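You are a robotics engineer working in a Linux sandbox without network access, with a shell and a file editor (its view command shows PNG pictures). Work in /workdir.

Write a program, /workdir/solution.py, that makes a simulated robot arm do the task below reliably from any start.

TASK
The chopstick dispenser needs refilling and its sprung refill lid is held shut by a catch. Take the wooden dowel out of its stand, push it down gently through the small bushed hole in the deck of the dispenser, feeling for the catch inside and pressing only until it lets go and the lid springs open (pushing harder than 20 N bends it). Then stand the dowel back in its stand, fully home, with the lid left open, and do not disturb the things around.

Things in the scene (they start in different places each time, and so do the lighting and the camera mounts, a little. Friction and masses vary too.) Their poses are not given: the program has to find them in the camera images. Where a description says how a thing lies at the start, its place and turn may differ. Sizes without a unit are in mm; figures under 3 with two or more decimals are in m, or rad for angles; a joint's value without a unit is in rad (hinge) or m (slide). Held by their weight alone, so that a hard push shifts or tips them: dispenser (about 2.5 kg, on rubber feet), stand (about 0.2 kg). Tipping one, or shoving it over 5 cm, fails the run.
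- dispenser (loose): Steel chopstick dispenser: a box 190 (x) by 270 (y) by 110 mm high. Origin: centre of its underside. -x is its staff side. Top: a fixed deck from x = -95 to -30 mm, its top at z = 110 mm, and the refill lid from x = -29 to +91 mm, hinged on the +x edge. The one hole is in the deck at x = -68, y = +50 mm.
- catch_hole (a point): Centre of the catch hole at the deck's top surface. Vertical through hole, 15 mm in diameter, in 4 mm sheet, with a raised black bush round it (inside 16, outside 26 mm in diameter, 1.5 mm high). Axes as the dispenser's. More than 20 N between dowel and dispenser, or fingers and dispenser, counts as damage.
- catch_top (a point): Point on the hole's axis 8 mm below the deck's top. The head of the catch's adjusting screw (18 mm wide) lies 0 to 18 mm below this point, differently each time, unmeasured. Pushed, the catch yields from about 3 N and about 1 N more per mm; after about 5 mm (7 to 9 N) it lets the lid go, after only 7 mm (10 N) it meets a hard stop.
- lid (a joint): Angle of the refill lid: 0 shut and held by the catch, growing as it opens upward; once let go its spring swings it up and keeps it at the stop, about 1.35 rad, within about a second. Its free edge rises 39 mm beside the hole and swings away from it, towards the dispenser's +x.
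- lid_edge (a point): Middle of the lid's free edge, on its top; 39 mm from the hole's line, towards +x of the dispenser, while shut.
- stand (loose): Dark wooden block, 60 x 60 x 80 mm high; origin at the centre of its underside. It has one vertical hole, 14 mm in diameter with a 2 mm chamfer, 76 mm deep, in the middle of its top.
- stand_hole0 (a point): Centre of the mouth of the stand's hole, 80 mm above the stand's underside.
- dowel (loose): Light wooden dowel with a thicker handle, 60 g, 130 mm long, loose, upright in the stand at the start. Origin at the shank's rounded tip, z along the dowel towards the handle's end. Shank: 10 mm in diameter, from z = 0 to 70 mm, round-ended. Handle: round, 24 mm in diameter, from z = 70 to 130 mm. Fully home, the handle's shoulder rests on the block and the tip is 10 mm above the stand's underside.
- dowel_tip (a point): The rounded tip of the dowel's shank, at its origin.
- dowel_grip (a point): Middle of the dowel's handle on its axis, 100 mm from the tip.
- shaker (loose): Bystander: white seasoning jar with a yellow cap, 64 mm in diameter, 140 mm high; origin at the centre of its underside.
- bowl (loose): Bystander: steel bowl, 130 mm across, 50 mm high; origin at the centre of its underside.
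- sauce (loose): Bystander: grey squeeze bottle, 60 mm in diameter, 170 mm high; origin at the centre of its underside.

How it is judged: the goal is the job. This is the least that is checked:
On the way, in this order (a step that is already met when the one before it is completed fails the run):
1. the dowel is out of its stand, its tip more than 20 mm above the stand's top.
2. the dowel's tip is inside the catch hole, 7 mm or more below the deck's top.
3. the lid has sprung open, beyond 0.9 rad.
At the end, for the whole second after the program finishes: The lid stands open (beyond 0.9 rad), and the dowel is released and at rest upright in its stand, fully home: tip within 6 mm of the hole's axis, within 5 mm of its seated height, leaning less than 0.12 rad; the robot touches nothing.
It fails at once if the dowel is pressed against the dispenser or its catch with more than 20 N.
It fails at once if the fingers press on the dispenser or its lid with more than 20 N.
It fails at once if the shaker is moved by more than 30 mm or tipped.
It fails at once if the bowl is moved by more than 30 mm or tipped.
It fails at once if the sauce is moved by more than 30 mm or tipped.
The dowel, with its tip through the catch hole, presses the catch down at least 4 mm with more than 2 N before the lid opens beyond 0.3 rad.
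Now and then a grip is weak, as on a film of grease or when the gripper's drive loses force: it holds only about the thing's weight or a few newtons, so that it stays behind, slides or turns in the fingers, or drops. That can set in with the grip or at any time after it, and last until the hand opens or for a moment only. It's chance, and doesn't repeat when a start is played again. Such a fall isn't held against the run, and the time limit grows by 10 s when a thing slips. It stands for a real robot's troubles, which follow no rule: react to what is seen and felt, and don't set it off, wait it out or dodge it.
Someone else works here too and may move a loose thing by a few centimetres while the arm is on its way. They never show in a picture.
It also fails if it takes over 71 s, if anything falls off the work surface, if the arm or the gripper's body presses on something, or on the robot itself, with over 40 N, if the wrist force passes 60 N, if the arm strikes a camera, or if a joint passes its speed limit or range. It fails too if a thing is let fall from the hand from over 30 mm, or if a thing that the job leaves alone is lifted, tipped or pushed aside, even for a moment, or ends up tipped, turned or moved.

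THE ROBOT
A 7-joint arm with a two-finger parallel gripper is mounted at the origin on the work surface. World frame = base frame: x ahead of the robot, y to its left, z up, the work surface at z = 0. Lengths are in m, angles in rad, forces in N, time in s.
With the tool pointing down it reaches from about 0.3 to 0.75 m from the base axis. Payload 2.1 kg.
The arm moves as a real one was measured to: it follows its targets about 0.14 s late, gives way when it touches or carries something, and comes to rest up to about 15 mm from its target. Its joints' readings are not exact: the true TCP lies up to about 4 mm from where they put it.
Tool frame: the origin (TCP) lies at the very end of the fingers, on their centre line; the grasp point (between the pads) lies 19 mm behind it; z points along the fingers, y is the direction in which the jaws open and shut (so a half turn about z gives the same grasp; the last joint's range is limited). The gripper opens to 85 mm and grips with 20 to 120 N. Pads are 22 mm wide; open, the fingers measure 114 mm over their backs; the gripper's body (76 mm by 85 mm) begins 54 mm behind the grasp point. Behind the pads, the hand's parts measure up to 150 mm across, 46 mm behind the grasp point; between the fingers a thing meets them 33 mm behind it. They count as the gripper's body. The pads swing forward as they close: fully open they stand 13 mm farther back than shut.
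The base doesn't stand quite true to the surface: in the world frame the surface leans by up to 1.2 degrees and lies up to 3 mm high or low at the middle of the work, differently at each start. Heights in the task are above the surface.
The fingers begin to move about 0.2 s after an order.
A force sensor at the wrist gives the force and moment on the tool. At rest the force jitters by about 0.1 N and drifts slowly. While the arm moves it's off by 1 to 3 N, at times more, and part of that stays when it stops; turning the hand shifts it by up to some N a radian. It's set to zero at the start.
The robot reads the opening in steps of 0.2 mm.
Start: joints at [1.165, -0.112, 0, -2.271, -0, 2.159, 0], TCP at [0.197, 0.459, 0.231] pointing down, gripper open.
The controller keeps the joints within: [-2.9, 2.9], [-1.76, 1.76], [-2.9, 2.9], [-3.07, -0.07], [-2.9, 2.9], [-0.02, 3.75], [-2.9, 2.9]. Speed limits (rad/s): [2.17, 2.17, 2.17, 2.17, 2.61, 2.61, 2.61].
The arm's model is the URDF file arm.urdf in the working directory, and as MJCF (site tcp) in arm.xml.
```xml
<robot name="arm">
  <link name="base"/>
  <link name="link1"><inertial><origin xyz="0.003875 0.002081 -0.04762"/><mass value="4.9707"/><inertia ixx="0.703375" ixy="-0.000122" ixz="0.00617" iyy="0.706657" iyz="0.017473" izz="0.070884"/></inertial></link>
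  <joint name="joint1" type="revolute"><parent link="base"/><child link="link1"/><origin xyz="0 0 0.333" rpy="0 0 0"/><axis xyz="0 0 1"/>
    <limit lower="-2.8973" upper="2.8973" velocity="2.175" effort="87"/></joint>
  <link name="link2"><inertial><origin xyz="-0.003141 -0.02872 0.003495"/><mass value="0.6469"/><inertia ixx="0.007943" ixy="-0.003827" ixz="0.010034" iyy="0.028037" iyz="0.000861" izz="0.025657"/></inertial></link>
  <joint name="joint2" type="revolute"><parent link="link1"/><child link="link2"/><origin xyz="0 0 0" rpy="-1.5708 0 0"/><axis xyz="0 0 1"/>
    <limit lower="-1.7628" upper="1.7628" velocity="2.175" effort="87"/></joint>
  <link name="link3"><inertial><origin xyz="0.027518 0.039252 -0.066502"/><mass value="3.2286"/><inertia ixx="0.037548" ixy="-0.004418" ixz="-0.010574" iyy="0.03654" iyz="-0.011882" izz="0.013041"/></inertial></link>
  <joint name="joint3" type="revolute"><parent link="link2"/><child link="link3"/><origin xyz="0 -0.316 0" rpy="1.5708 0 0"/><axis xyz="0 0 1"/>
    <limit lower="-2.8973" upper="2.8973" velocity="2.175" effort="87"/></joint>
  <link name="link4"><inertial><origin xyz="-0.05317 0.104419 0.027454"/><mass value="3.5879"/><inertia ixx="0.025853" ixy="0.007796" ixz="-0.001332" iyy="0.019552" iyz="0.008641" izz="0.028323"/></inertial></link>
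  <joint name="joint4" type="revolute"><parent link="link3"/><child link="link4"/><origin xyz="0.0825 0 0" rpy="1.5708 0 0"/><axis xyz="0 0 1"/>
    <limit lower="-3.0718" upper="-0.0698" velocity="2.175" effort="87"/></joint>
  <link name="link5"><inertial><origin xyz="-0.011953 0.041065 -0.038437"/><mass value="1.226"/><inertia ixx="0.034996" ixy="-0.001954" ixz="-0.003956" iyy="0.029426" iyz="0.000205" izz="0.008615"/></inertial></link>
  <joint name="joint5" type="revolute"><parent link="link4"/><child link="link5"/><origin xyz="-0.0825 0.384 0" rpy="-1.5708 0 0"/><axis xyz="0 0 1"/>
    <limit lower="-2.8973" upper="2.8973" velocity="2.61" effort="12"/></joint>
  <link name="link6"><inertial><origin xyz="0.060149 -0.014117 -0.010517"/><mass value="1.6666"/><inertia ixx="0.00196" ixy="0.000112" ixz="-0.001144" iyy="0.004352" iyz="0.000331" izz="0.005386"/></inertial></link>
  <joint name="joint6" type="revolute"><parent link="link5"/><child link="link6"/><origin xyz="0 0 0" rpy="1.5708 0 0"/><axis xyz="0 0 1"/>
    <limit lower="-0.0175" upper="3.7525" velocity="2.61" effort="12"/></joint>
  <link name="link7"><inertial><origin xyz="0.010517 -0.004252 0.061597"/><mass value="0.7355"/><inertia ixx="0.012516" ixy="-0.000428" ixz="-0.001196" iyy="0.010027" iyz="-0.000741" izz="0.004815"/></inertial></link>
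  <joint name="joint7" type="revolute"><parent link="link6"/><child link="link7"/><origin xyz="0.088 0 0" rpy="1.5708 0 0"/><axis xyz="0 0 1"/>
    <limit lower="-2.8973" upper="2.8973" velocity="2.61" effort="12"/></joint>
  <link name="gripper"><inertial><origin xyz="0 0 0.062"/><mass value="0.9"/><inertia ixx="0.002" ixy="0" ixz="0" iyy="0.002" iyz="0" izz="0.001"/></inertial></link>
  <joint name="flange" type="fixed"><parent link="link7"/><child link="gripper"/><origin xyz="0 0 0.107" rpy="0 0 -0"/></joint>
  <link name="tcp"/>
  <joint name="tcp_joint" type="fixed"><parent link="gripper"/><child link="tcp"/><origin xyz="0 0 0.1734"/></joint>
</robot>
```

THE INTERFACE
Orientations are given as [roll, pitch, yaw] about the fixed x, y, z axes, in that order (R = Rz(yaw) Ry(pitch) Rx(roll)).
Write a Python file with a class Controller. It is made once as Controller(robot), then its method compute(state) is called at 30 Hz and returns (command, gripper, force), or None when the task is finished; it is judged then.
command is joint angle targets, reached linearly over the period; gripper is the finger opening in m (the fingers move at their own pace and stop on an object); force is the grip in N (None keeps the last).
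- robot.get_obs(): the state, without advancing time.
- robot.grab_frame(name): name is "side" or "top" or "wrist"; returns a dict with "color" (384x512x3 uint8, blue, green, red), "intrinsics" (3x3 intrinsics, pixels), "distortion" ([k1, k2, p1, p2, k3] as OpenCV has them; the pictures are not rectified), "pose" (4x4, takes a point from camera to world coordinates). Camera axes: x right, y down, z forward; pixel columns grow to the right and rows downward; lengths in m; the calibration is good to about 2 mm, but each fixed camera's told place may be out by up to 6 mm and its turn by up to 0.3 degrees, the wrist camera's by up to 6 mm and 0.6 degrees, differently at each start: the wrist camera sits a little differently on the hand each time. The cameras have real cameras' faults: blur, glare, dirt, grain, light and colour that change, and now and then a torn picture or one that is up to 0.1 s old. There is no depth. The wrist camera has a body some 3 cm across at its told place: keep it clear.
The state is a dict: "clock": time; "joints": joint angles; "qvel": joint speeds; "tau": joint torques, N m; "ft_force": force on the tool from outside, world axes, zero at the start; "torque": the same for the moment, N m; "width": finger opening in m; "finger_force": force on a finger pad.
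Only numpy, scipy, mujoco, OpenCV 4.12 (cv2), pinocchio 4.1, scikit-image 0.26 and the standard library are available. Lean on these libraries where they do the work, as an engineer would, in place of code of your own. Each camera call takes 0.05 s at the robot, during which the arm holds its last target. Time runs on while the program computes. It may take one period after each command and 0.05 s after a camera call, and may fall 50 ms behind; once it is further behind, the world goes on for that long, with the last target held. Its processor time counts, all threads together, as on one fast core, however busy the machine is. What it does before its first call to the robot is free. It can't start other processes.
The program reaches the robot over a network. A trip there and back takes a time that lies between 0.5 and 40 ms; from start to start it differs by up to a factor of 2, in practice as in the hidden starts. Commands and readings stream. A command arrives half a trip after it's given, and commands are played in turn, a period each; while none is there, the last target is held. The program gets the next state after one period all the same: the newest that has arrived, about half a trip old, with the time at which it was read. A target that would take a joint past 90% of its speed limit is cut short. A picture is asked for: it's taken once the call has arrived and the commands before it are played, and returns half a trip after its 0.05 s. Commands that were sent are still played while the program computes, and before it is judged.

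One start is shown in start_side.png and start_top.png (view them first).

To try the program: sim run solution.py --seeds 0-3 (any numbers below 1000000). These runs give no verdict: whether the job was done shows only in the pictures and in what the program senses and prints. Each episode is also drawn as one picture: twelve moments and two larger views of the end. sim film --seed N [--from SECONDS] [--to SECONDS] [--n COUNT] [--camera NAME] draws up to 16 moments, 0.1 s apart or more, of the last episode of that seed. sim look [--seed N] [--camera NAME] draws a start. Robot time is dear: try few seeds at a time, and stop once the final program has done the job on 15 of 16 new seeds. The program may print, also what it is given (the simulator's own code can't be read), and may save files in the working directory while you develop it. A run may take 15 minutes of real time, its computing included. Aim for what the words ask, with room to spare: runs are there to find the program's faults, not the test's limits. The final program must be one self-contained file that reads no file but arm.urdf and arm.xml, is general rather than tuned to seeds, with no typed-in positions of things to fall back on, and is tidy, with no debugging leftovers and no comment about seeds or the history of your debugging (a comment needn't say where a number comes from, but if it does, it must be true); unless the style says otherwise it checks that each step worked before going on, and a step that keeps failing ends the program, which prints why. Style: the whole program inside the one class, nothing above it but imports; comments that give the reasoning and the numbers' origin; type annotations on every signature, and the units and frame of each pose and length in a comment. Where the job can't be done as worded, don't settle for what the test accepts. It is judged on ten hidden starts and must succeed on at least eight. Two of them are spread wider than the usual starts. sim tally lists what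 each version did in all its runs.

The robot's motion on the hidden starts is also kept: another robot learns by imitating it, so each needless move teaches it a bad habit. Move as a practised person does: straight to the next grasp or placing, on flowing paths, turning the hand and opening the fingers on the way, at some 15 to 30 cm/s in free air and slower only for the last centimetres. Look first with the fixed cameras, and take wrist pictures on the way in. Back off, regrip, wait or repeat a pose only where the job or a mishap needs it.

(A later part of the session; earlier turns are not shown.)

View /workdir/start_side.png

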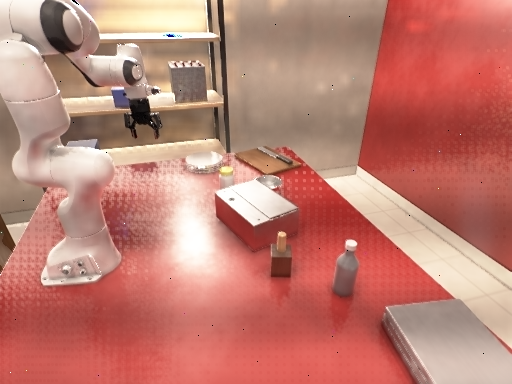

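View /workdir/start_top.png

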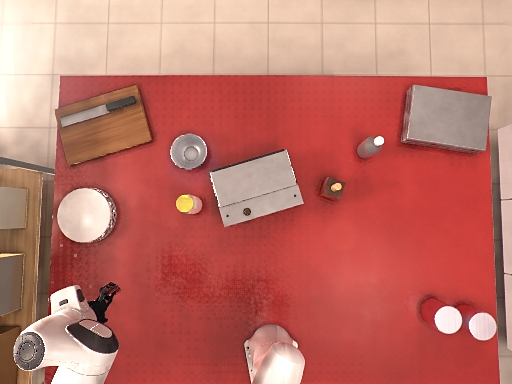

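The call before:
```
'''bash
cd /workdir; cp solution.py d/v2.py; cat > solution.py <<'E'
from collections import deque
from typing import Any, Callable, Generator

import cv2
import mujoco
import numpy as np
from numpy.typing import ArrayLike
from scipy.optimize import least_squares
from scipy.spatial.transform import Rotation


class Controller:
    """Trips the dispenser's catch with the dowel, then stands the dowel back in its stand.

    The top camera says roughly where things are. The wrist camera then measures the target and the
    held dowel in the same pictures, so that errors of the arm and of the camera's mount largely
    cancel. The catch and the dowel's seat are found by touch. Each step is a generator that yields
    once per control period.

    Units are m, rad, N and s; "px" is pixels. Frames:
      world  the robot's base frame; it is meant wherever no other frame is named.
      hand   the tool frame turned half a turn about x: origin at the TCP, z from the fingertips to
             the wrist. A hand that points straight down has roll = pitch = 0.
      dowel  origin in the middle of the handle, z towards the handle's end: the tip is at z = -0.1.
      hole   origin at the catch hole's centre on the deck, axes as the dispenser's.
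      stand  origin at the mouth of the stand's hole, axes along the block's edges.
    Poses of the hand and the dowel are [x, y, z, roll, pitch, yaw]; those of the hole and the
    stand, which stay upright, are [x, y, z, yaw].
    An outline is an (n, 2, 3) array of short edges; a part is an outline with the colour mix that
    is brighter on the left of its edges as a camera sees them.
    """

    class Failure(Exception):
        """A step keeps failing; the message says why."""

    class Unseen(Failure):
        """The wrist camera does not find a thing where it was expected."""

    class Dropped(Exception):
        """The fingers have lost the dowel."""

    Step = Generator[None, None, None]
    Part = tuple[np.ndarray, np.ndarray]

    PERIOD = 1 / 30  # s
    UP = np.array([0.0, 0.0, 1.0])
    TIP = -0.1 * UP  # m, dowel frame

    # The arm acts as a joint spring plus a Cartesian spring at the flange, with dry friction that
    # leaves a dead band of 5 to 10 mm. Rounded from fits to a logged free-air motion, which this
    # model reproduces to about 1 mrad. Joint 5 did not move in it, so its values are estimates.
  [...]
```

            self.aim[:2] = goal[:2]
            self._glide(goal, 0.09 if 0.008 < aimed < free else 0.025)
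            yield
        self._halt()

    def _close(self) -> Step:
        """Close on the handle; a grip that does not build up is opened a little and made again."""
        for _ in range(3):
            self.opening = 0.0
            end = self.now + 0.9
            yield from self._wait(0.3)  # until then the readings still show the former order
            while self.now < end and self._grip_is_weak():
                yield
            if self.now < end or self.state["width"] < 0.016:
                break
            self.opening = 0.034
            yield from self._wait(0.1)
        self.opening = 0.0
        self.holding = True
        self._feel_grip()

    def _let_go(self, lift: float) -> Step:
        """Open where the hand is and rise by lift (m)."""
        self.aim[:3] = self._tcp()
        self.holding = False
        self.opening = self.OPEN
        yield from self._wait(0.25)
        yield from self._move(self.aim + np.r_[lift * self.UP, 0, 0, 0], 0.18)

    def _grip_is_weak(self) -> bool:
        return self.state["finger_force"] < 0.6 * self.GRIP

    def _feel_grip(self) -> None:
        if self.holding and self.state["width"] < 0.016:  # m, well under the handle's 24 mm
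            self.holding = False
            raise self.Dropped

    def _force(self) -> np.ndarray:
        """Contact force on the hand (N, world)."""
        return self.state["ft_force"] - self.force_zero

    def _tip(self) -> np.ndarray:
        """Where the held dowel's tip is (m, world)."""
        tcp, attitude = self._kinematics(self.state["joints"])
        return tcp + attitude @ self._placed(self.held, self.TIP)

    def _hand_pose(self, tip: np.ndarray, yaw: float) -> np.ndarray:
        """Hand pose (m, rad, world) that holds the dowel upright with its tip at tip (m, world)."""
        lean = self.held[4] - np.clip(self.held[4], -0.02, 0.02)  # less is the surface's own lean, or noise
        pose = np.array([0.0, 0.0, 0.0, 0.0, -lean, yaw])
        pose[:3] = tip - self._placed(pose, self._placed(self.held, self.TIP))
        return pose

    # ------------------------------------------------------------------ room for the hand

    def _stand_yaw(self) -> float:
        """Hand yaw (rad, world) at the stand: the one used at the catch, unless that has no room."""
        leaning = abs(self.held[4]) > 0.3  # such a hand reaches best if it leans in line with the base
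        heights = self._heights(0.008, leaning)
        preferred = np.arctan2(self.stand[1], self.stand[0]) if leaning else self.hole[3]

        def room(yaw: float) -> float:
            pose = self._hand_pose(self.stand[:3] - 0.07 * self.UP, yaw)
            return -1.0 if leaning and not self._reachable(pose) else min(0.0, self._hand_room(heights, pose))

        return max(preferred + np.array([0.0, 0.4, -0.4, 0.8, -0.8, 1.2, -1.2, 1.5, -1.5]), key=room)

    def _heights(self, margin: float, bystanders: bool) -> np.ndarray:
        """Map over XS, YS of the obstacles' tops (m, world z; -1 where free), widened by margin (m)."""
        def box(pose: np.ndarray, centre: ArrayLike, half: ArrayLike) -> np.ndarray:  # m, in pose's frame
            x, y = self.XS[:, None] - pose[0], self.YS - pose[1]
            c, s = np.cos(pose[3]), np.sin(pose[3])
            return (abs(c * x + s * y - centre[0]) < half[0]) & (abs(c * y - s * x - centre[1]) < half[1])

        heights = np.full((len(self.XS), len(self.YS)), -1.0, np.float32)
        heights[box(self.stand, (0, 0), (0.03, 0.03))] = self.stand[2]
        heights[box(self.hole, (0.068, -0.05), (0.095, 0.135))] = self.hole[2]
        if bystanders:  # whatever else was less red than its surroundings, taken as tall as the bottle
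            view = np.log(self._plan_view(self.overview, self.overview["smooth"], 0.05) + 10)
            redness = cv2.GaussianBlur(view[..., 2] - view[..., 1], (0, 0), 2)
            other = redness < 0.5 * cv2.morphologyEx(redness, cv2.MORPH_CLOSE, np.ones((51, 51)))
            known = box(self.first_stand, (0, 0), (0.06, 0.06)) | box(self.first_hole, (0.068, -0.05), (0.12, 0.16))
            heights[other & ~known] = 0.175
        if self.lid_open:  # 120 mm wide, at 1.35 rad above its hinge
            heights[box(self.hole, (0.148, -0.05), (0.018, 0.14))] = self.hole[2] + 0.12
        size = 2 * round(margin / self.CELL) + 1
        return cv2.dilate(heights, np.ones((size, size)))

    def _headroom(self, heights: np.ndarray, points: np.ndarray) -> float:
        """Least height (m) of points (m, world) above the obstacles; negative if one is inside."""
        cells = np.round((points[:, :2] - [self.XS[0], self.YS[0]]) / self.CELL).astype(int)
        cells = np.clip(cells, 0, np.array(heights.shape) - 1)
        return float((points[:, 2] - heights[cells[:, 0], cells[:, 1]]).min())

    def _hand_room(self, heights: np.ndarray, pose: np.ndarray) -> float:
        """Headroom (m) of the whole hand at pose (m, rad, world)."""
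        # Cross-sections (centre x, half x, half y, z; m, hand frame): the half-open fingers, the
        # knuckles and the body from the task's sizes, the camera, and a generous wrist.
        sections = ((0, 0.011, 0.042, 0.0), (0, 0.02, 0.055, 0.04), (0, 0.04, 0.072, 0.065), (0, 0.043, 0.072, 0.11),
                    (-0.066, 0.02, 0.035, 0.125), (0, 0.06, 0.06, 0.17), (0, 0.09, 0.09, 0.24))
        unit = np.mgrid[-1:1:7j, -1:1:9j, 0:1].reshape(3, -1).T
        points = np.concatenate([unit * [dx, dy, 0] + [x, 0, z] for x, dx, dy, z in sections])
        return self._headroom(heights, self._placed(pose, points))

    def _reachable(self, pose: np.ndarray) -> bool:
        """Whether the arm gets to hand pose (m, rad, world) with 0.15 rad to spare in every joint."""
        q = self.q_ref
        above = np.r_[pose[:2], 0.26, pose[3:]]
        for waypoint in np.concatenate([np.linspace(self.aim, above, 15), np.linspace(above, pose, 5)]):
            q = self._solve(waypoint, q)
        inside = (q > self.model.jnt_range[:, 0] + 0.15) & (q < self.model.jnt_range[:, 1] - 0.15)
        return bool(inside.all() and np.linalg.norm(self._kinematics(q)[0] - pose[:3]) < 0.001)

    # ------------------------------------------------------------------ motion

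    def _start_motion(self) -> None:
        """The steps move `aim` along straight lines; the arm follows `ref`, its running average."""
        self.q_ref = self.state["joints"].copy()  # rad
        self.v_ref = np.zeros(7)  # rad/s
        self.trim = np.zeros(7)  # N m, integral of the tracking error
        tcp, attitude = self._kinematics(self.q_ref)
        self.start_pose = np.r_[tcp, Rotation.from_matrix(attitude).as_euler("xyz")]  # m, rad, world
        self.ref = self.start_pose.copy()
        self.now = self.state["clock"] - self.PERIOD  # s, time of the last command
        self.q_trail = deque([np.r_[self.now, self.q_ref]], maxlen=6)
        self._halt()

    def _halt(self) -> None:
        """Stop at once and stop pushing, forgetting the part of the path not yet followed."""
        self.aim = self.ref.copy()  # hand pose, m and rad, world
        self.trail = deque([np.r_[self.now, self.aim]], maxlen=20)
        self.load = np.zeros(3)

    def _elapsed(self) -> float:
        """Time (s) that the next command has to cover: more than a period after a picture."""
        return float(np.clip(self.state["clock"] - self.now, self.PERIOD, 0.13))

    def _glide(self, goal: np.ndarray, speed: float) -> bool:
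        """Move the aim one period towards hand pose goal (world) at speed (m/s); True when there."""
        gap = goal - self.aim
        length = max(np.linalg.norm(gap[:3]), 0.25 * np.abs(gap[3:]).max(), 1e-9)  # a radian counts as 0.25 m
        share = min(1.0, speed * self._elapsed() / length)
        self.aim = self.aim + share * gap
        return share == 1.0

    def _move(self, goal: np.ndarray, speed: float) -> Step:
        """Glide all the way to hand pose goal (m, rad, world); the next move blends into this one."""
        arrived = False
        while not arrived:
            self._feel_grip()
            arrived = self._glide(goal, speed)
            yield

    def _wait(self, seconds: float) -> Step:
        end = self.now + seconds
        while self.now < end:
            yield

    def _servo(self) -> np.ndarray:
        """Joint targets (rad) that stretch the arm's springs by just the torque the path needs."""
        dt = self._elapsed()
        self.now = max(self.now + self.PERIOD, self.state["clock"])
        self.trail.append(np.r_[self.now, self.aim])
        window = np.hanning(19)
        self.ref = window @ self._recall(self.trail, self.now - np.linspace(0, self.BLEND, 19)) / window.sum()
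        q = self._solve(self.ref, self.q_ref)
        v = (q - self.q_ref) / dt
        acceleration = (v - self.v_ref) / dt
        self.q_ref, self.v_ref = q, v
        self.q_trail.append(np.r_[self.now, q])
        error = self._recall(self.q_trail, self.now - self.DELAY) - self.state["joints"]

        tcp, _ = self._kinematics(q)
        flange = self._jacobian(self.data.xpos[-1])
        stiffness = np.diag(self.JOINT_SPRING) + flange.T @ (self.FLANGE_SPRING[:, None] * flange)
        damping = np.diag(self.JOINT_DAMPER) + flange.T @ (self.FLANGE_DAMPER[:, None] * flange)
        inertial = np.zeros(7)
        mujoco.mj_makeM(self.model, self.data)
        mujoco.mj_mulM(self.model, self.data, inertial, acceleration)
        # The gains were tuned on the fitted model, with friction off by up to 30 % and delays of
        # 20 to 60 ms. Friction is under-compensated so that the arm does not hunt, and the trim is
        # capped so that it cannot build up much force in contact.
        self.trim += 3.0 * dt * stiffness @ np.clip(error, -0.004, 0.004)
        self.trim = np.clip(self.trim, -self.FRICTION, self.FRICTION)
        friction = 0.8 * self.FRICTION * np.tanh((v + 3.0 * error) / 0.005)
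        push = self._jacobian(tcp)[:3].T @ self.load
        torque = damping @ v + inertial + friction + push + self.TORQUE_BIAS + self.trim
        return q + 0.25 * error + np.linalg.solve(stiffness, torque)

    @staticmethod
    def _recall(trail: deque, times: ArrayLike) -> np.ndarray:
        """Interpolate a trail of rows [time (s), values...] at times (s)."""
        rows = np.array(trail)
        return np.stack([np.interp(times, rows[:, 0], column) for column in rows.T[1:]], -1)

    def _solve(self, pose: np.ndarray, q: np.ndarray) -> np.ndarray:
        """Joints (rad) near q for hand pose (m, rad, world); joint 3 is held at 0, elbow up."""
        wanted = self._attitude(pose)
        for _ in range(3):
            tcp, attitude = self._kinematics(q)
            error = np.r_[pose[:3] - tcp, Rotation.from_matrix(wanted @ attitude.T).as_rotvec(), -0.1 * q[2]]
            jacobian = np.vstack([self._jacobian(tcp), 0.1 * np.eye(7)[2]])
            q = q + np.linalg.solve(jacobian.T @ jacobian + 1e-4 * np.eye(7), jacobian.T @ error)
        return q

    def _kinematics(self, q: np.ndarray) -> tuple[np.ndarray, np.ndarray]:
        """TCP (m) and the hand frame's axes, both in the world, for joints q (rad)."""
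        self.data.qpos[:] = q
        mujoco.mj_kinematics(self.model, self.data)
        mujoco.mj_comPos(self.model, self.data)
        return self.data.site_xpos[0].copy(), self.data.site_xmat[0].reshape(3, 3) * [1, -1, -1]

    def _jacobian(self, point: np.ndarray) -> np.ndarray:
        """6 x 7 Jacobian of a point (m, world) of the hand, at the joints last given to _kinematics."""
        jacobian = np.zeros((6, 7))
        mujoco.mj_jac(self.model, self.data, jacobian[:3], jacobian[3:], point, self.model.nbody - 1)
        return jacobian

    def _tcp(self) -> np.ndarray:
        """Where the TCP is (m, world)."""
        return self._kinematics(self.state["joints"])[0]

    # ------------------------------------------------------------------ geometry

    @staticmethod
    def _attitude(pose: np.ndarray) -> np.ndarray:
        return Rotation.from_euler("xyz", pose[3:]).as_matrix()

    @staticmethod
    def _turn(yaw: float) -> np.ndarray:
        return cv2.Rodrigues(np.array([0.0, 0.0, yaw]))[0]

    def _placed(self, pose: np.ndarray, points: ArrayLike) -> np.ndarray:
        """Points (m) of a thing's own frame, in the frame that its pose (of 4 or 6 numbers) is given in."""
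        return points @ self._axes(pose).T + pose[:3]

    def _axes(self, pose: np.ndarray) -> np.ndarray:
        return self._turn(pose[3]) if len(pose) == 4 else self._attitude(pose)

    def _eye(self, frame: dict, pose: np.ndarray) -> np.ndarray:
        """The camera's place (m) in the own frame of a thing at pose."""
        return (frame["pose"][:3, 3] - pose[:3]) @ self._axes(pose)

    def _backed(self, pose: np.ndarray, distance: float) -> np.ndarray:
        """Hand pose (m, rad, world) drawn back by distance (m) along the fingers."""
        return np.r_[self._placed(pose, distance * self.UP), pose[3:]]

    @staticmethod
    def _line(start: ArrayLike, end: ArrayLike, pieces: int) -> np.ndarray:
        """Outline of a straight line between two points (m)."""
        points = np.linspace(start, end, pieces + 1)
        return np.stack([points[:-1], points[1:]], 1)

    def _arc(self, radius: float, start: float, end: float, pieces: int, z: float = 0.0) -> np.ndarray:
        """Outline of an arc about the z axis (m; angles in rad)."""
        angle = self._line(start, end, pieces)
        return np.stack([radius * np.cos(angle), radius * np.sin(angle), np.full_like(angle, z)], -1)

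    def _block_top(self) -> np.ndarray:
        """Outline of the stand's top face (m, stand frame). Its sides may mirror the table, so are not used."""
        side = self._line([0.03, -0.026, 0.0], [0.03, 0.026, 0.0], 6)
        return np.concatenate([side @ self._turn(k * np.pi / 2).T for k in range(4)])

    def _handle_outline(self, eye: np.ndarray) -> np.ndarray:
        """Silhouette of the seated handle from a camera above it at eye (both m, stand frame)."""
        radius = 0.0117  # the mean for a twelve-sided handle 24 mm across
        facing = np.arctan2(eye[1], eye[0])
        side = np.arccos(radius / max(np.hypot(*eye[:2]), 0.013))
        foot = self._arc(radius, facing - side, facing + side, 5)
        end = self._arc(radius, facing + side, facing + 2 * np.pi - side, 9, 0.06)
        return np.concatenate([foot, self._line(foot[-1, 1], end[0, 0], 4), end, self._line(end[-1, 1], foot[0, 0], 4)])

    def _dowel_parts(self, eye: np.ndarray, flanks: bool) -> list[Part]:
        """The shank's and the handle's silhouettes from a camera at eye (all m, dowel frame).

        The handle's flanks are optional: between the pads they lie in shade and look too narrow.
        """
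        radius = 0.0117
        off_axis = max(np.hypot(*eye[:2]), 0.013)
        turn = self._turn(np.arctan2(eye[1], eye[0]))  # edges are drawn for a camera on the +x side
        side = np.arccos(radius / off_axis)
        near, far = (-side, side), (side, 2 * np.pi - side)
        handle = [self._arc(radius, *(near if eye[2] > -0.03 else far), 7, -0.03)[[0, 1, 5, 6]],
                  self._arc(radius, *(far if eye[2] > 0.03 else near), 9, 0.03)[1:-1]]
        if flanks:
            rim = radius * np.array([np.cos(side), np.sin(side), 0.0])
            flank = self._line(rim - 0.027 * self.UP, rim + 0.027 * self.UP, 5)
            handle += [flank, flank * [1, -1, 1]]
        hidden = max(eye[2] + 0.03, 0.0) * 0.012 / (off_axis - 0.012)  # length of shank behind the shoulder
        shank = self._line([0.0, 0.005, -0.094], [0.0, 0.005, -0.035 - min(hidden, 0.04)], 4)
        outward = np.array([eye[2] + 0.095, 0.0, -off_axis]) / np.hypot(eye[2] + 0.095, off_axis)
        tip = self._arc(0.005, -1.3, 1.3, 4) @ np.array([outward, [0, 1, 0], [0, 0, 0]]) - 0.095 * self.UP

        def wood_on_the_left(pieces: list[np.ndarray], inside: float) -> np.ndarray:  # inside: z on the axis
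            edges = np.concatenate(pieces) @ turn.T
            flip = np.cross(edges[:, 0] - eye, edges[:, 1] - eye) @ (inside * self.UP - eye) > 0
            return np.where(flip[:, None, None], edges[:, ::-1], edges)

        parts = [(wood_on_the_left([shank, shank * [1, -1, 1], tip], -0.07), self.YELLOW),
                 (wood_on_the_left(handle, 0.0), self.YELLOW)]
        if eye[2] > 0.03:  # the end face shows whole, and its size tells how far away it is
            parts.append((self._arc(radius, *near, 7, 0.03) @ turn.T, self.ANY))
        return parts

    # ------------------------------------------------------------------ finding things roughly

    def _spot_dispenser(self, frame: dict) -> tuple[np.ndarray, float]:
        """Hole pose (m, rad, world) and score of the best match to a light top with a dark bush."""
        view = np.log(self._plan_view(frame, frame["smooth"][..., 1], 0.11) + 20)
        view = cv2.resize(view, None, fx=0.5, fy=0.5, interpolation=cv2.INTER_AREA)
        x, y = np.mgrid[-31:32, -31:32] * 2 * self.CELL
        best = (-np.inf, 0, 0, 0.0)
        for yaw in np.arange(-1.52, 1.53, 0.08):  # any turn that has the staff side towards the robot
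            u, v = np.cos(yaw) * x + np.sin(yaw) * y, np.cos(yaw) * y - np.sin(yaw) * x
            rim = np.maximum(abs(u) - 0.095, abs(v) - 0.135)
            bush = np.hypot(u + 0.068, v - 0.050)
            zones = ((1.0, abs(rim + 0.007) < 0.007), (-1.0, abs(rim - 0.007) < 0.007),
                     (-0.5, bush < 0.013), (0.5, abs(bush - 0.020) < 0.005))
            score = cv2.filter2D(view, -1, sum(weight * zone / zone.sum() for weight, zone in zones))
            i, j = np.unravel_index(score.argmax(), score.shape)
            best = max(best, (score[i, j], i, j, yaw))
        score, i, j, yaw = best
        top = np.array([self.XS[2 * i] + self.CELL / 2, self.YS[2 * j] + self.CELL / 2, 0.11, yaw])
        return np.r_[self._placed(top, [-0.068, 0.050, 0.0]), yaw], score

    def _spot_stands(self, frame: dict) -> list[tuple[np.ndarray, float]]:
        """The two best matches to a light handle on a dark block: stand pose (m, rad, world) and score."""
        # Logarithms make the cues independent of exposure; the steel lid serves as white.
        image = np.log(frame["smooth"] + 10)
        lid = self._placed(self.hole, np.mgrid[0.06:0.12:7j, -0.1:0.0:7j, 0:1].reshape(3, -1).T)
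        image -= np.median(self._sample(frame, image, lid), 0)
        end, block = (self._plan_view(frame, image, z) for z in (0.14, 0.08))

        def ring(view: np.ndarray, radius: float, rank: int) -> np.ndarray:  # of 12 samples at radius (m)
            shifts = np.round(self._arc(radius / self.CELL, 0, 2 * np.pi, 12)[:, 0, :2]).astype(int)
            return np.partition([np.roll(view, shift, (0, 1)) for shift in shifts], rank, 0)[rank]

        redness = block[..., 2] - block[..., 1]
        spot = end[..., 1] - ring(end[..., 1], 0.025, 10)
        cues = [spot,  # a small light spot,
                end[..., 2] - ring(block[..., 2], 0.022, 7),  # on something dark,
                ring(redness, 0.056, 5) - ring(redness, 0.022, 7),  # with red table around it,
                # and both of wood colour, which the bottle and its cap are not.
                end[..., 2] - end[..., 0] + ring(block[..., 2] - block[..., 0], 0.022, 3) - 0.2 * spot]
        score = cv2.GaussianBlur(np.prod(np.clip(cues, 0, 0.7), 0) ** 0.25, (0, 0), 1)
        score[abs(np.hypot(self.XS[:, None], self.YS) - 0.54) > 0.26] = 0  # out of reach
        found = []
        for _ in range(2):
            i, j = np.unravel_index(score.argmax(), score.shape)
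            found.append((np.array([self.XS[i], self.YS[j], 0.08, 0.0]), score[i, j]))
            score[np.hypot(self.XS[:, None] - self.XS[i], self.YS - self.YS[j]) < 0.06] = 0
        return found

    def _spot_in_hole(self, frame: dict) -> bool:
        """Whether the dowel has stayed in the catch hole; if so, self.stray is its pose."""
        if np.linalg.norm(self._tcp()[:2] - self.hole[:2]) > 0.08:
            return False
        leans = np.arange(-0.48, 0.49, 0.06)  # rad: the 10 mm shank jams in the bush at about 0.5
        poses = [self._backed(np.r_[self.hole[:3], roll, pitch, self.hole[3]], 0.083)
                 for roll in leans for pitch in leans if np.hypot(roll, pitch) < 0.5]
        self.stray = self._likeliest_dowel(frame, poses, True)
        return self._see_stray(frame) is not None

    def _spot_lying(self, frames: list[dict]) -> bool:
        """Whether the dowel lies on the table or on the dispenser; if so, self.stray is its pose."""
        # Points (m along the axis, m across it) on the handle's halves, beside and behind it,
        # then on the shank and beside it.
        zones = [np.array(np.meshgrid(along, across)).reshape(2, -1) for along, across in (
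            ([-0.022, -0.008], [-0.004, 0.004]), ([0.008, 0.022], [-0.004, 0.004]),
            ([-0.02, 0.0, 0.02], [0.021]), ([-0.02, 0.0, 0.02], [-0.021]), ([0.041], [-0.005, 0.005]),
            *(([-0.045, -0.06, -0.075, -0.09], [across]) for across in (0.0, 0.013, -0.013)))]
        headings = np.arange(72) * np.pi / 36
        cos, sin = np.cos(headings)[:, None], np.sin(headings)[:, None]
        on_dispenser = self._heights(0.0, False) == np.float32(self.hole[2])
        best = 8.0  # grey levels of yellowness; the least that counts as a find
        found = False
        for frame in frames:
            for z, there in ((self.stand[2] - 0.068, ~on_dispenser), (self.hole[2] + 0.012, on_dispenser)):
                wood = self._plan_view(frame, frame["smooth"] @ self.YELLOW.astype(np.float32), z)
                blob = cv2.GaussianBlur(wood, (0, 0), 2.5) - cv2.GaussianBlur(wood, (0, 0), 8)
                i, j = np.unravel_index(np.argsort((blob * there).ravel())[-1500:], blob.shape)
                means = [wood[np.clip(i[:, None, None] + np.round((a * cos - b * sin) / self.CELL).astype(int),
                                      0, len(self.XS) - 1),
                              np.clip(j[:, None, None] + np.round((a * sin + b * cos) / self.CELL).astype(int),
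                                      0, len(self.YS) - 1)].mean(-1) for a, b in zones]
                score = np.minimum(np.min(means[:2], 0) - np.max(means[2:5], 0), 2 * (means[5] - np.max(means[6:], 0)))
                cell, heading = np.unravel_index(score.argmax(), score.shape)
                if score[cell, heading] > best:
                    best, found = score[cell, heading], True
                    self.stray = np.array([self.XS[i[cell]], self.YS[j[cell]], z, 0.0, np.pi / 2, headings[heading]])
        self.state = self.robot.get_obs()
        return found

    # ------------------------------------------------------------------ measuring with the wrist camera
    # Each _see_ method fits outlines of the task's sizes to one picture. If enough edges are found
    # it updates the thing's pose and returns it (m, rad, world); otherwise it returns None.

    def _calibrate(self) -> None:
        """Correct the wrist camera's told mount by the open pads, whose place on the hand is known."""
        hand = np.eye(4)
        hand[:3, 3], hand[:3, :3] = self._kinematics(self.state["joints"])
        # The visible edges of a fully open pad (m, hand frame): 22 mm wide, its end 13 mm behind
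        # the TCP. On the near side the edge that shows is behind the thin rubber facing.
        y = -self.state["width"] / 2
        pad = np.concatenate([self._line([-0.011, y - 0.0012, 0.046], [-0.011, y - 0.0012, 0.019], 6),
                              self._line([-0.007, y, 0.013], [0.008, y, 0.013], 5),
                              self._line([0.011, y, 0.017], [0.011, y, 0.032], 4)])
        pads = np.concatenate([pad, pad[:, ::-1] * [1, -1, 1]])
        for _ in range(3):  # if none fits, the told mount is still within the pads' capture range
            frame = self._picture("wrist")
            self.hand_in_camera = np.linalg.inv(frame["pose"]) @ hand
            outline = pads @ self.hand_in_camera[:3, :3].T + self.hand_in_camera[:3, 3]
            # The fit is the told camera frame's pose in the true one; its spread is half the stated error.
            told, (share,) = self._fit(dict(frame, pose=np.eye(4)), [(outline, np.array([0.0, -0.35, 1.0]))],
                                       np.zeros(6), [0.003] * 3 + [0.005] * 3, (10, 5, 3), 24)
            if share > 0.6:
                self.mount_error[:3, :3] = self._attitude(told).T
                self.mount_error[:3, 3] = -told[:3] @ self._attitude(told)
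                return

    def _see_full_stand(self, frame: dict) -> np.ndarray | None:
        handle = (self._handle_outline(self._eye(frame, self.stand)), self.GREEN)
        stand, _ = self._fit(frame, [handle], self.stand, [0.05, 0.05, 0.0005, 0], (8,), self._search(frame, self.stand))
        stand = self._squared_up(frame, stand)
        handle = (self._handle_outline(self._eye(frame, stand)), self.GREEN)
        stand, shares = self._fit(frame, [handle, (self._block_top(), self.ANY)], stand, [0.01, 0.01, 0.005, 0.1], (5, 3))
        # Wood grain has edges too, but only the handle's end is much lighter than the block.
        end, block = (np.median(self._sample(frame, frame["smooth"], self._placed(stand, ring[:, 0]))[:, 1])
                      for ring in (self._arc(0.007, 0, 2 * np.pi, 8, 0.06), self._arc(0.025, 0, 2 * np.pi, 16)))
        if shares[0] < 0.5 or shares.sum() < 0.95 or end < 1.15 * block:
            return None
        self.stand = stand
        return stand

    def _see_empty_stand(self, frame: dict) -> np.ndarray | None:
        # The height is known from the grasp: pushing the stand about does not change it.
        hole = (self._arc(0.008, 0, 2 * np.pi, 12), np.full(3, -0.5))  # dark to the middle of the chamfer
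        stand, _ = self._fit(frame, [hole, (self._block_top(), -self.RED)], self.stand, [0.05, 0.05, 0, 0], (4,),
                             self._search(frame, self.stand))
        stand, shares = self._fit(frame, [hole, (self._block_top(), self.ANY)], self._squared_up(frame, stand),
                                  [0.01, 0.01, 0, 0.1], (5, 3))
        if shares[0] < 0.3 or shares[1] < 0.4:
            return None
        self.stand = stand
        return stand

    def _squared_up(self, frame: dict, stand: np.ndarray) -> np.ndarray:
        """The stand pose (m, rad, world) with the yaw at which the block's edges show best."""
        parts = [(self._block_top(), self.ANY), (self._block_top(), -self.RED)]
        poses = [np.r_[stand[:3], yaw] for yaw in np.arange(18) * np.pi / 36]
        return poses[np.argmax([self._contrast(frame, parts, pose, 3) for pose in poses])]

    def _see_hole(self, frame: dict) -> np.ndarray | None:
        # The bush gives the place; the deck's outer edges (m, hole frame), 270 mm apart, give the
        # height far better than the bush's size could.
        bush = (self._arc(0.013, 0, 2 * np.pi, 20, 0.001), -self.GREEN)
        deck = np.concatenate([self._line([0.033, 0.085, 0], [-0.022, 0.085, 0], 5),
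                               self._line([-0.027, 0.08, 0], [-0.027, -0.18, 0], 12),
                               self._line([-0.022, -0.185, 0], [0.033, -0.185, 0], 5)])
        hole, _ = self._fit(frame, [bush], self.hole, [0.05, 0.05, 0.001, 0], (5,), self._search(frame, self.hole))
        hole, shares = self._fit(frame, [bush, (deck, self.GREEN)], hole, [0.005, 0.005, 0.008, 0.08], (16, 6, 3))
        if shares[0] < 0.55 or shares[1] < 0.3:
            return None
        self.hole = hole
        return hole

    def _see_stray(self, frame: dict) -> np.ndarray | None:
        lying = self.stray[4] > 1.0
        spread = [0.02, 0.02, 0.002, 0, 0, 0.15] if lying else [0.006, 0.006, 0.006, 0.06, 0.06, 0]
        stray = self.stray
        for reaches, search in (((9,), 40 if lying else 0), ((6, 3), 0)):
            stray, shares = self._fit(frame, self._dowel_parts(self._eye(frame, stray), True), stray, spread, reaches, search)
        if shares.mean() < 0.55:
            return None
        self.stray = stray
        return stray

    def _see_held(self, frame: dict) -> None:
        """Update the dowel's pose in the hand, in case it has slid or turned between the pads."""
        frame = dict(frame, pose=np.linalg.inv(frame["hand"]) @ frame["pose"])  # hand frame from here on
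        # One camera can hardly tell a slide from a shift across the pads, so the latter is tied
        # to where the grasp put the dowel.
        guess = np.r_[self.grasped[:2], self.held[2], 0.0, self.held[4], 0.0]
        straight = abs(guess[4]) < 0.3
        spread = [0.0004 if straight else 0.003, 0.001, 0.005, 0.01, 0.02, 0]
        held, shares = self._fit(frame, self._dowel_parts(self._eye(frame, guess), False), guess, spread, (12, 6, 3))
        if shares.mean() < 0.45:  # it has gone further than a fit reaches: try turns about the pads, and slides
            pivot = self.grasped[:3]
            poses = [self._backed(np.r_[pivot, 0.0, guess[4] + turn, 0.0], slide)
                     for turn in np.arange(-0.56, 0.57, 0.08) for slide in np.arange(-0.04, 0.03, 0.008)]
            guess = self._likeliest_dowel(frame, poses, False)
            held, shares = self._fit(frame, self._dowel_parts(self._eye(frame, guess), False), guess,
                                     [0.002, 0.001, 0.005, 0.01, 0.05, 0], (9, 5, 3))
            if shares.mean() < 0.6:
                return
            self.grasped = np.r_[held[0], self.grasped[1:]]
        self.held = held

    def _likeliest_dowel(self, frame: dict, poses: list[np.ndarray], flanks: bool) -> np.ndarray:
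        """Of some dowel poses (m, rad, in the frame of the camera's pose), the one with the clearest outline."""
        scores = [self._contrast(frame, self._dowel_parts(self._eye(frame, pose), flanks)[:2], pose, 5) for pose in poses]
        self.state = self.robot.get_obs()
        return poses[np.argmax(scores)]

    def _see_lid_open(self, frame: dict) -> bool:
        """Whether chopsticks show where the lid was: a strip beside the hand is yellower than the deck."""
        def yellowness(x: float) -> float:  # of a 20 mm strip from x on (m, hole frame)
            strip = np.mgrid[x:x + 0.02:8j, -0.16:-0.07:20j, 0:1].reshape(3, -1).T
            blue, green, _ = self._sample(frame, frame["smooth"], self._placed(self.hole, strip)).mean(0)
            return (green - blue) / (green + 10)

        return yellowness(0.055) - yellowness(0.0) > 0.05  # measured: shut under 0.01, open over 0.1

    # ------------------------------------------------------------------ pictures and outline fitting

    def _picture(self, name: str) -> dict:
        """A frame, with a denoised copy and, for the wrist, the corrected pose and the hand's (world)."""
        frame = dict(self.robot.grab_frame(name))
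        frame["smooth"] = cv2.GaussianBlur(frame["color"].astype(np.float32), (0, 0), 0.8)
        if name == "wrist":
            frame["hand"] = frame["pose"] @ self.hand_in_camera
            frame["pose"] = frame["pose"] @ self.mount_error
        self.state = self.robot.get_obs()
        self.last_picture = self.state["clock"]
        return frame

    def _picture_due(self) -> bool:
        """Each picture holds the arm's target for two periods; 0.18 s between them keeps it flowing."""
        return self.state["clock"] - self.last_picture > 0.18

    @staticmethod
    def _search(frame: dict, pose: np.ndarray) -> int:
        """70 mm, in px at the distance of pose (m, world): someone may have moved it a few cm."""
        return int(0.07 * frame["intrinsics"][0, 0] / np.linalg.norm(frame["pose"][:3, 3] - pose[:3]))

    @staticmethod
    def _project(frame: dict, points: np.ndarray) -> np.ndarray:
        """Pixels of points (m, in the frame of the camera's pose)."""
        local = (points.reshape(-1, 3) - frame["pose"][:3, 3]) @ frame["pose"][:3, :3]
        pixels, _ = cv2.projectPoints(local, np.zeros(3), np.zeros(3), frame["intrinsics"], frame["distortion"])
        return pixels.reshape(*points.shape[:-1], 2)

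    def _sample(self, frame: dict, image: np.ndarray, points: np.ndarray) -> np.ndarray:
        """The image's colours at points (m, world)."""
        pixels = self._project(frame, points[None]).astype(np.float32)
        return cv2.remap(image, pixels, None, cv2.INTER_LINEAR, borderMode=cv2.BORDER_REPLICATE)[0]

    def _plan_view(self, frame: dict, image: np.ndarray, z: float) -> np.ndarray:
        """The image laid out over XS, YS on the level plane at height z (m, world)."""
        origin = np.array([self.XS[0], self.YS[0], z]) - frame["pose"][:3, 3]
        cell_to_ray = frame["pose"][:3, :3].T @ np.c_[[0, self.CELL, 0], [self.CELL, 0, 0], origin]
        maps = cv2.initUndistortRectifyMap(frame["intrinsics"], frame["distortion"], np.linalg.inv(cell_to_ray),
                                           np.eye(3), (len(self.YS), len(self.XS)), cv2.CV_32FC1)
        return cv2.remap(image, *maps, cv2.INTER_LINEAR)

    @staticmethod
    def _joined(parts: list[Part]) -> Part:
        """All edges of some parts, and each edge's colour mix."""
        return (np.concatenate([edges for edges, _ in parts]),
                np.concatenate([np.tile(mix, (len(edges), 1)) for edges, mix in parts]))

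    @staticmethod
    def _normals(ends: np.ndarray) -> np.ndarray:
        """Unit vectors to the left of edges given by their ends (px)."""
        along = ends[:, 1] - ends[:, 0]
        return along[:, ::-1] * [1, -1] / (np.linalg.norm(along, axis=1, keepdims=True) + 1e-9)

    def _contrast(self, frame: dict, parts: list[Part], pose: np.ndarray, reach: int) -> float:
        """How clearly the parts show at pose, to within reach (px); the root favours many edges over a few strong ones."""
        edges, mix = self._joined(parts)
        _, rise = self._find_edges(frame, self._project(frame, self._placed(pose, edges)), mix, reach)
        return np.sqrt(np.clip(rise, 0, None)).mean()

    def _fit(self, frame: dict, parts: list[Part], guess: np.ndarray, spread: ArrayLike, reaches: tuple[int, ...],
             search: int = 0) -> tuple[np.ndarray, np.ndarray]:
        """Fit a pose (m, rad, in the frame of the camera's pose) so that the parts lie on the picture's edges.

        spread is the guess's standard deviation, 0 for what is fixed. The outline is first shifted
        as a whole by up to search (px); then each round looks for every edge within its reach (px).
        Returns the pose and, for each part, the share of its edges that were found in place.
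        """
        edges, mix = self._joined(parts)
        scale = np.diag(spread)[np.flatnonzero(spread)]
        change = np.zeros(len(scale))  # in standard deviations

        def pixels(change: np.ndarray) -> np.ndarray:
            return self._project(frame, self._placed(guess + change @ scale, edges))

        def misses(change: np.ndarray) -> np.ndarray:
            return ((pixels(change).mean(1) - found) * normals).sum(1)

        def residuals(change: np.ndarray) -> np.ndarray:
            miss = misses(change)  # good to about 0.7 px; the cost of hidden or false edges levels off
            return np.r_[weight * miss / np.sqrt(0.5 + 0.25 * (miss / max(0.7, reach / 4)) ** 2), change]

        for stage, reach in enumerate((search, *reaches)):
            if not reach:
                continue
            ends = pixels(change)
            middles, normals = ends.mean(1), self._normals(ends)
            if stage == 0:
                found, weight = middles + self._best_shift(frame, middles, normals, mix, search), 1.0
            else:
                offset, rise = self._find_edges(frame, ends, mix, reach)
                found = middles + normals * offset[:, None]
                in_view = np.all((middles > 4) & (middles < np.array(frame["color"].shape[1::-1]) - 4), 1)
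                weight = in_view * np.clip(rise / max(0.5 * np.percentile(rise, 70), 8.0), 0, 1)
            change = least_squares(residuals, change, method="lm", max_nfev=5 * len(change) + 5, xtol=1e-3, ftol=1e-3).x
        in_place = (abs(misses(change)) < 1.3) & (weight > 0.4)
        shares = np.split(in_place, np.cumsum([len(outline) for outline, _ in parts])[:-1])
        return guess + change @ scale, np.array([share.mean() for share in shares])

    @staticmethod
    def _best_shift(frame: dict, middles: np.ndarray, normals: np.ndarray, mix: np.ndarray, search: int) -> np.ndarray:
        """The shift (px, at most search) at which most edges find a slope of their own sign."""
        n = min(search // 2, 60)  # half-size pixels
        half = cv2.GaussianBlur(frame["smooth"][::2, ::2], (0, 0), 1.0)
        slopes = np.pad(np.dstack([cv2.Sobel(half, -1, 1, 0), cv2.Sobel(half, -1, 0, 1)]), ((2 * n,), (2 * n,), (0,)))
        votes = np.zeros((2 * n + 1, 2 * n + 1), np.float32)
        for (u, v), normal, colour in zip(np.round(middles / 2).astype(int) + n, normals, mix):
            if 0 <= u < half.shape[1] + 2 * n and 0 <= v < half.shape[0] + 2 * n:
                rise = slopes[v:v + 2 * n + 1, u:u + 2 * n + 1] @ np.outer(normal, colour).ravel().astype(np.float32)
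                votes += rise / (60 + abs(rise))  # saturating, so that glare cannot outvote the shape
        v, u = np.unravel_index(votes.argmax(), votes.shape)
        return 2.0 * np.array([u - n, v - n])

    def _find_edges(self, frame: dict, ends: np.ndarray, mix: np.ndarray, reach: int) -> tuple[np.ndarray, np.ndarray]:
        """For each edge, how far to its left (px, within reach) its colour rises most, and by how much."""
        steps = np.arange(-reach - 1, reach + 1.01, 0.5)
        feet = np.array([[5, 1], [3, 3], [1, 5]]) / 6 @ ends  # three profiles an edge, against grain
        grid = feet[:, :, None] + steps[:, None] * self._normals(ends)[:, None, None]
        colours = cv2.remap(frame["smooth"], grid.reshape(-1, len(steps), 2).astype(np.float32), None,
                            cv2.INTER_LINEAR, borderMode=cv2.BORDER_REPLICATE)
        profile = colours.reshape(len(ends), 3, -1, 3).mean(1)
        change, steps = profile[:, 4:] - profile[:, :-4], steps[2:-2]
        rise = np.where(mix.any(1)[:, None], np.einsum("nkc,nc->nk", change, mix), np.linalg.norm(change, axis=2) / 2)
        peak = (rise * np.exp(-0.5 * (steps / reach) ** 2)).argmax(1)  # nearer edges are likelier
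        height = rise[np.arange(len(ends)), peak]
        crest = (np.clip(rise - 0.6 * height[:, None], 0, None) + 1e-6) * (abs(steps - steps[peak, None]) <= 2)
        return crest @ steps / crest.sum(1), height
E
python - <<'E'
s=open('wrap.txt').read()
s=s.replace("def _fit(s, frame, parts, place, guess, *a, **k)","def _fit(s, frame, parts, guess, *a, **k)").replace("super()._fit(frame,parts,place,guess","super()._fit(frame,parts,guess").replace("place(x,np","s._placed(x,np")
s=s.replace("r=super()._see_lid_open(f); print('lid',round(s.now,2),round(float(f.get('lid',0)),3),r); return r","r=super()._see_lid_open(f); print('lid',round(s.now,2),r); return r")
s=s.replace("f['rec']=s.F[-1]; return f","f['rec']=s.F[-1]; s.F[-1]['tool']=f.get('hand',np.eye(4)); return f")
open('wrap.txt','w').write(s)
E
cat solution.py wrap.txt > dev.py
cat > b3.py <<'E'
from show import *
import dev
np.set_printoptions(precision=2)
class R:
    def get_obs(s): return {}
c=dev.Controller(R())
sm=lambda f: dict(f,smooth=cv2.GaussianBlur(f['color'].astype(np.float32),(0,0),.8))
D=[pickle.load(open(f,'rb'))['top'] for f in sorted(glob.glob('d/s*.pkl'))]
P=D[0]['pose'].copy(); P[:3,3]=np.mean([d['pose'][:3,3] for d in D],0)
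D+=[dict(D[0],pose=P,color=cv2.imread(f)) for f in sorted(glob.glob('d/top/*.png'))]
A=[];ims=[];H=[];t=time.time()
for n,d in enumerate(D):
    d=sm(d); c.hole,s=c._spot_dispenser(d); (c.stand,a),(sp,b)=c._spot_stands(d); A.append([s,a,b/a,c._stand_yaw()-c.hole[3] if c.__setattr__('held',np.array([0,0,.017,0,0,0])) is None else 0]); 
    c.lid_open=True; A[-1].append(c._stand_yaw()-c.hole[3]); c.lid_open=False
    g=np.arange(.08,-.08,-.002); ims.append(np.hstack([plan(d,c.stand[0]+g,c.stand[1]+g,.08),plan(d,c.hole[0]+g,c.hole[1]+g,.11)]))
    c.overview=d; c.first_hole=c.hole; c.first_stand=c.stand
    if n<20: H.append(cv2.resize(np.uint8(np.clip(c._heights(.008,True)*1400,0,255))[::-1,::-1],(320,197)))
A=np.array(A); print((time.time()-t)/96,A.min(0),A.max(0),np.sort(A[:,2])[-5:],(A[:,3:]!=0).sum(0))
cv2.imwrite('m.png',np.vstack([tile(ims,10),cv2.cvtColor(tile(H,5),cv2.COLOR_GRAY2BGR)]))
# full-stand check: true and false positives
tp=fp=nt=nf=0
for fn in sorted(glob.glob('d/r*.pkl'))[3:]:
    for f in pickle.load(open(fn,'rb'))[1]:
        for w in ('_see_full_stand','_see_empty_stand'):
            g=[t['guess'] for t in f['fits'] if t['who']==w]
            if g:
                c.stand=g[0].copy(); r=c._see_full_stand(sm(f)) is not None
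                if 'full' in w: tp+=r; nt+=1
                else: fp+=r; nf+=1
print('full',tp,nt,'empty as full',fp,nf)
E
python b3.py
```

View /workdir/m.png

```text
0.11524965614080429 [0.69 0.14 0.11 0.   0.  ] [1.57 0.7  0.7  0.   1.5 ] [0.59 0.59 0.6  0.64 0.7 ] [0 3]
full 41 47 empty as full 2 35
```

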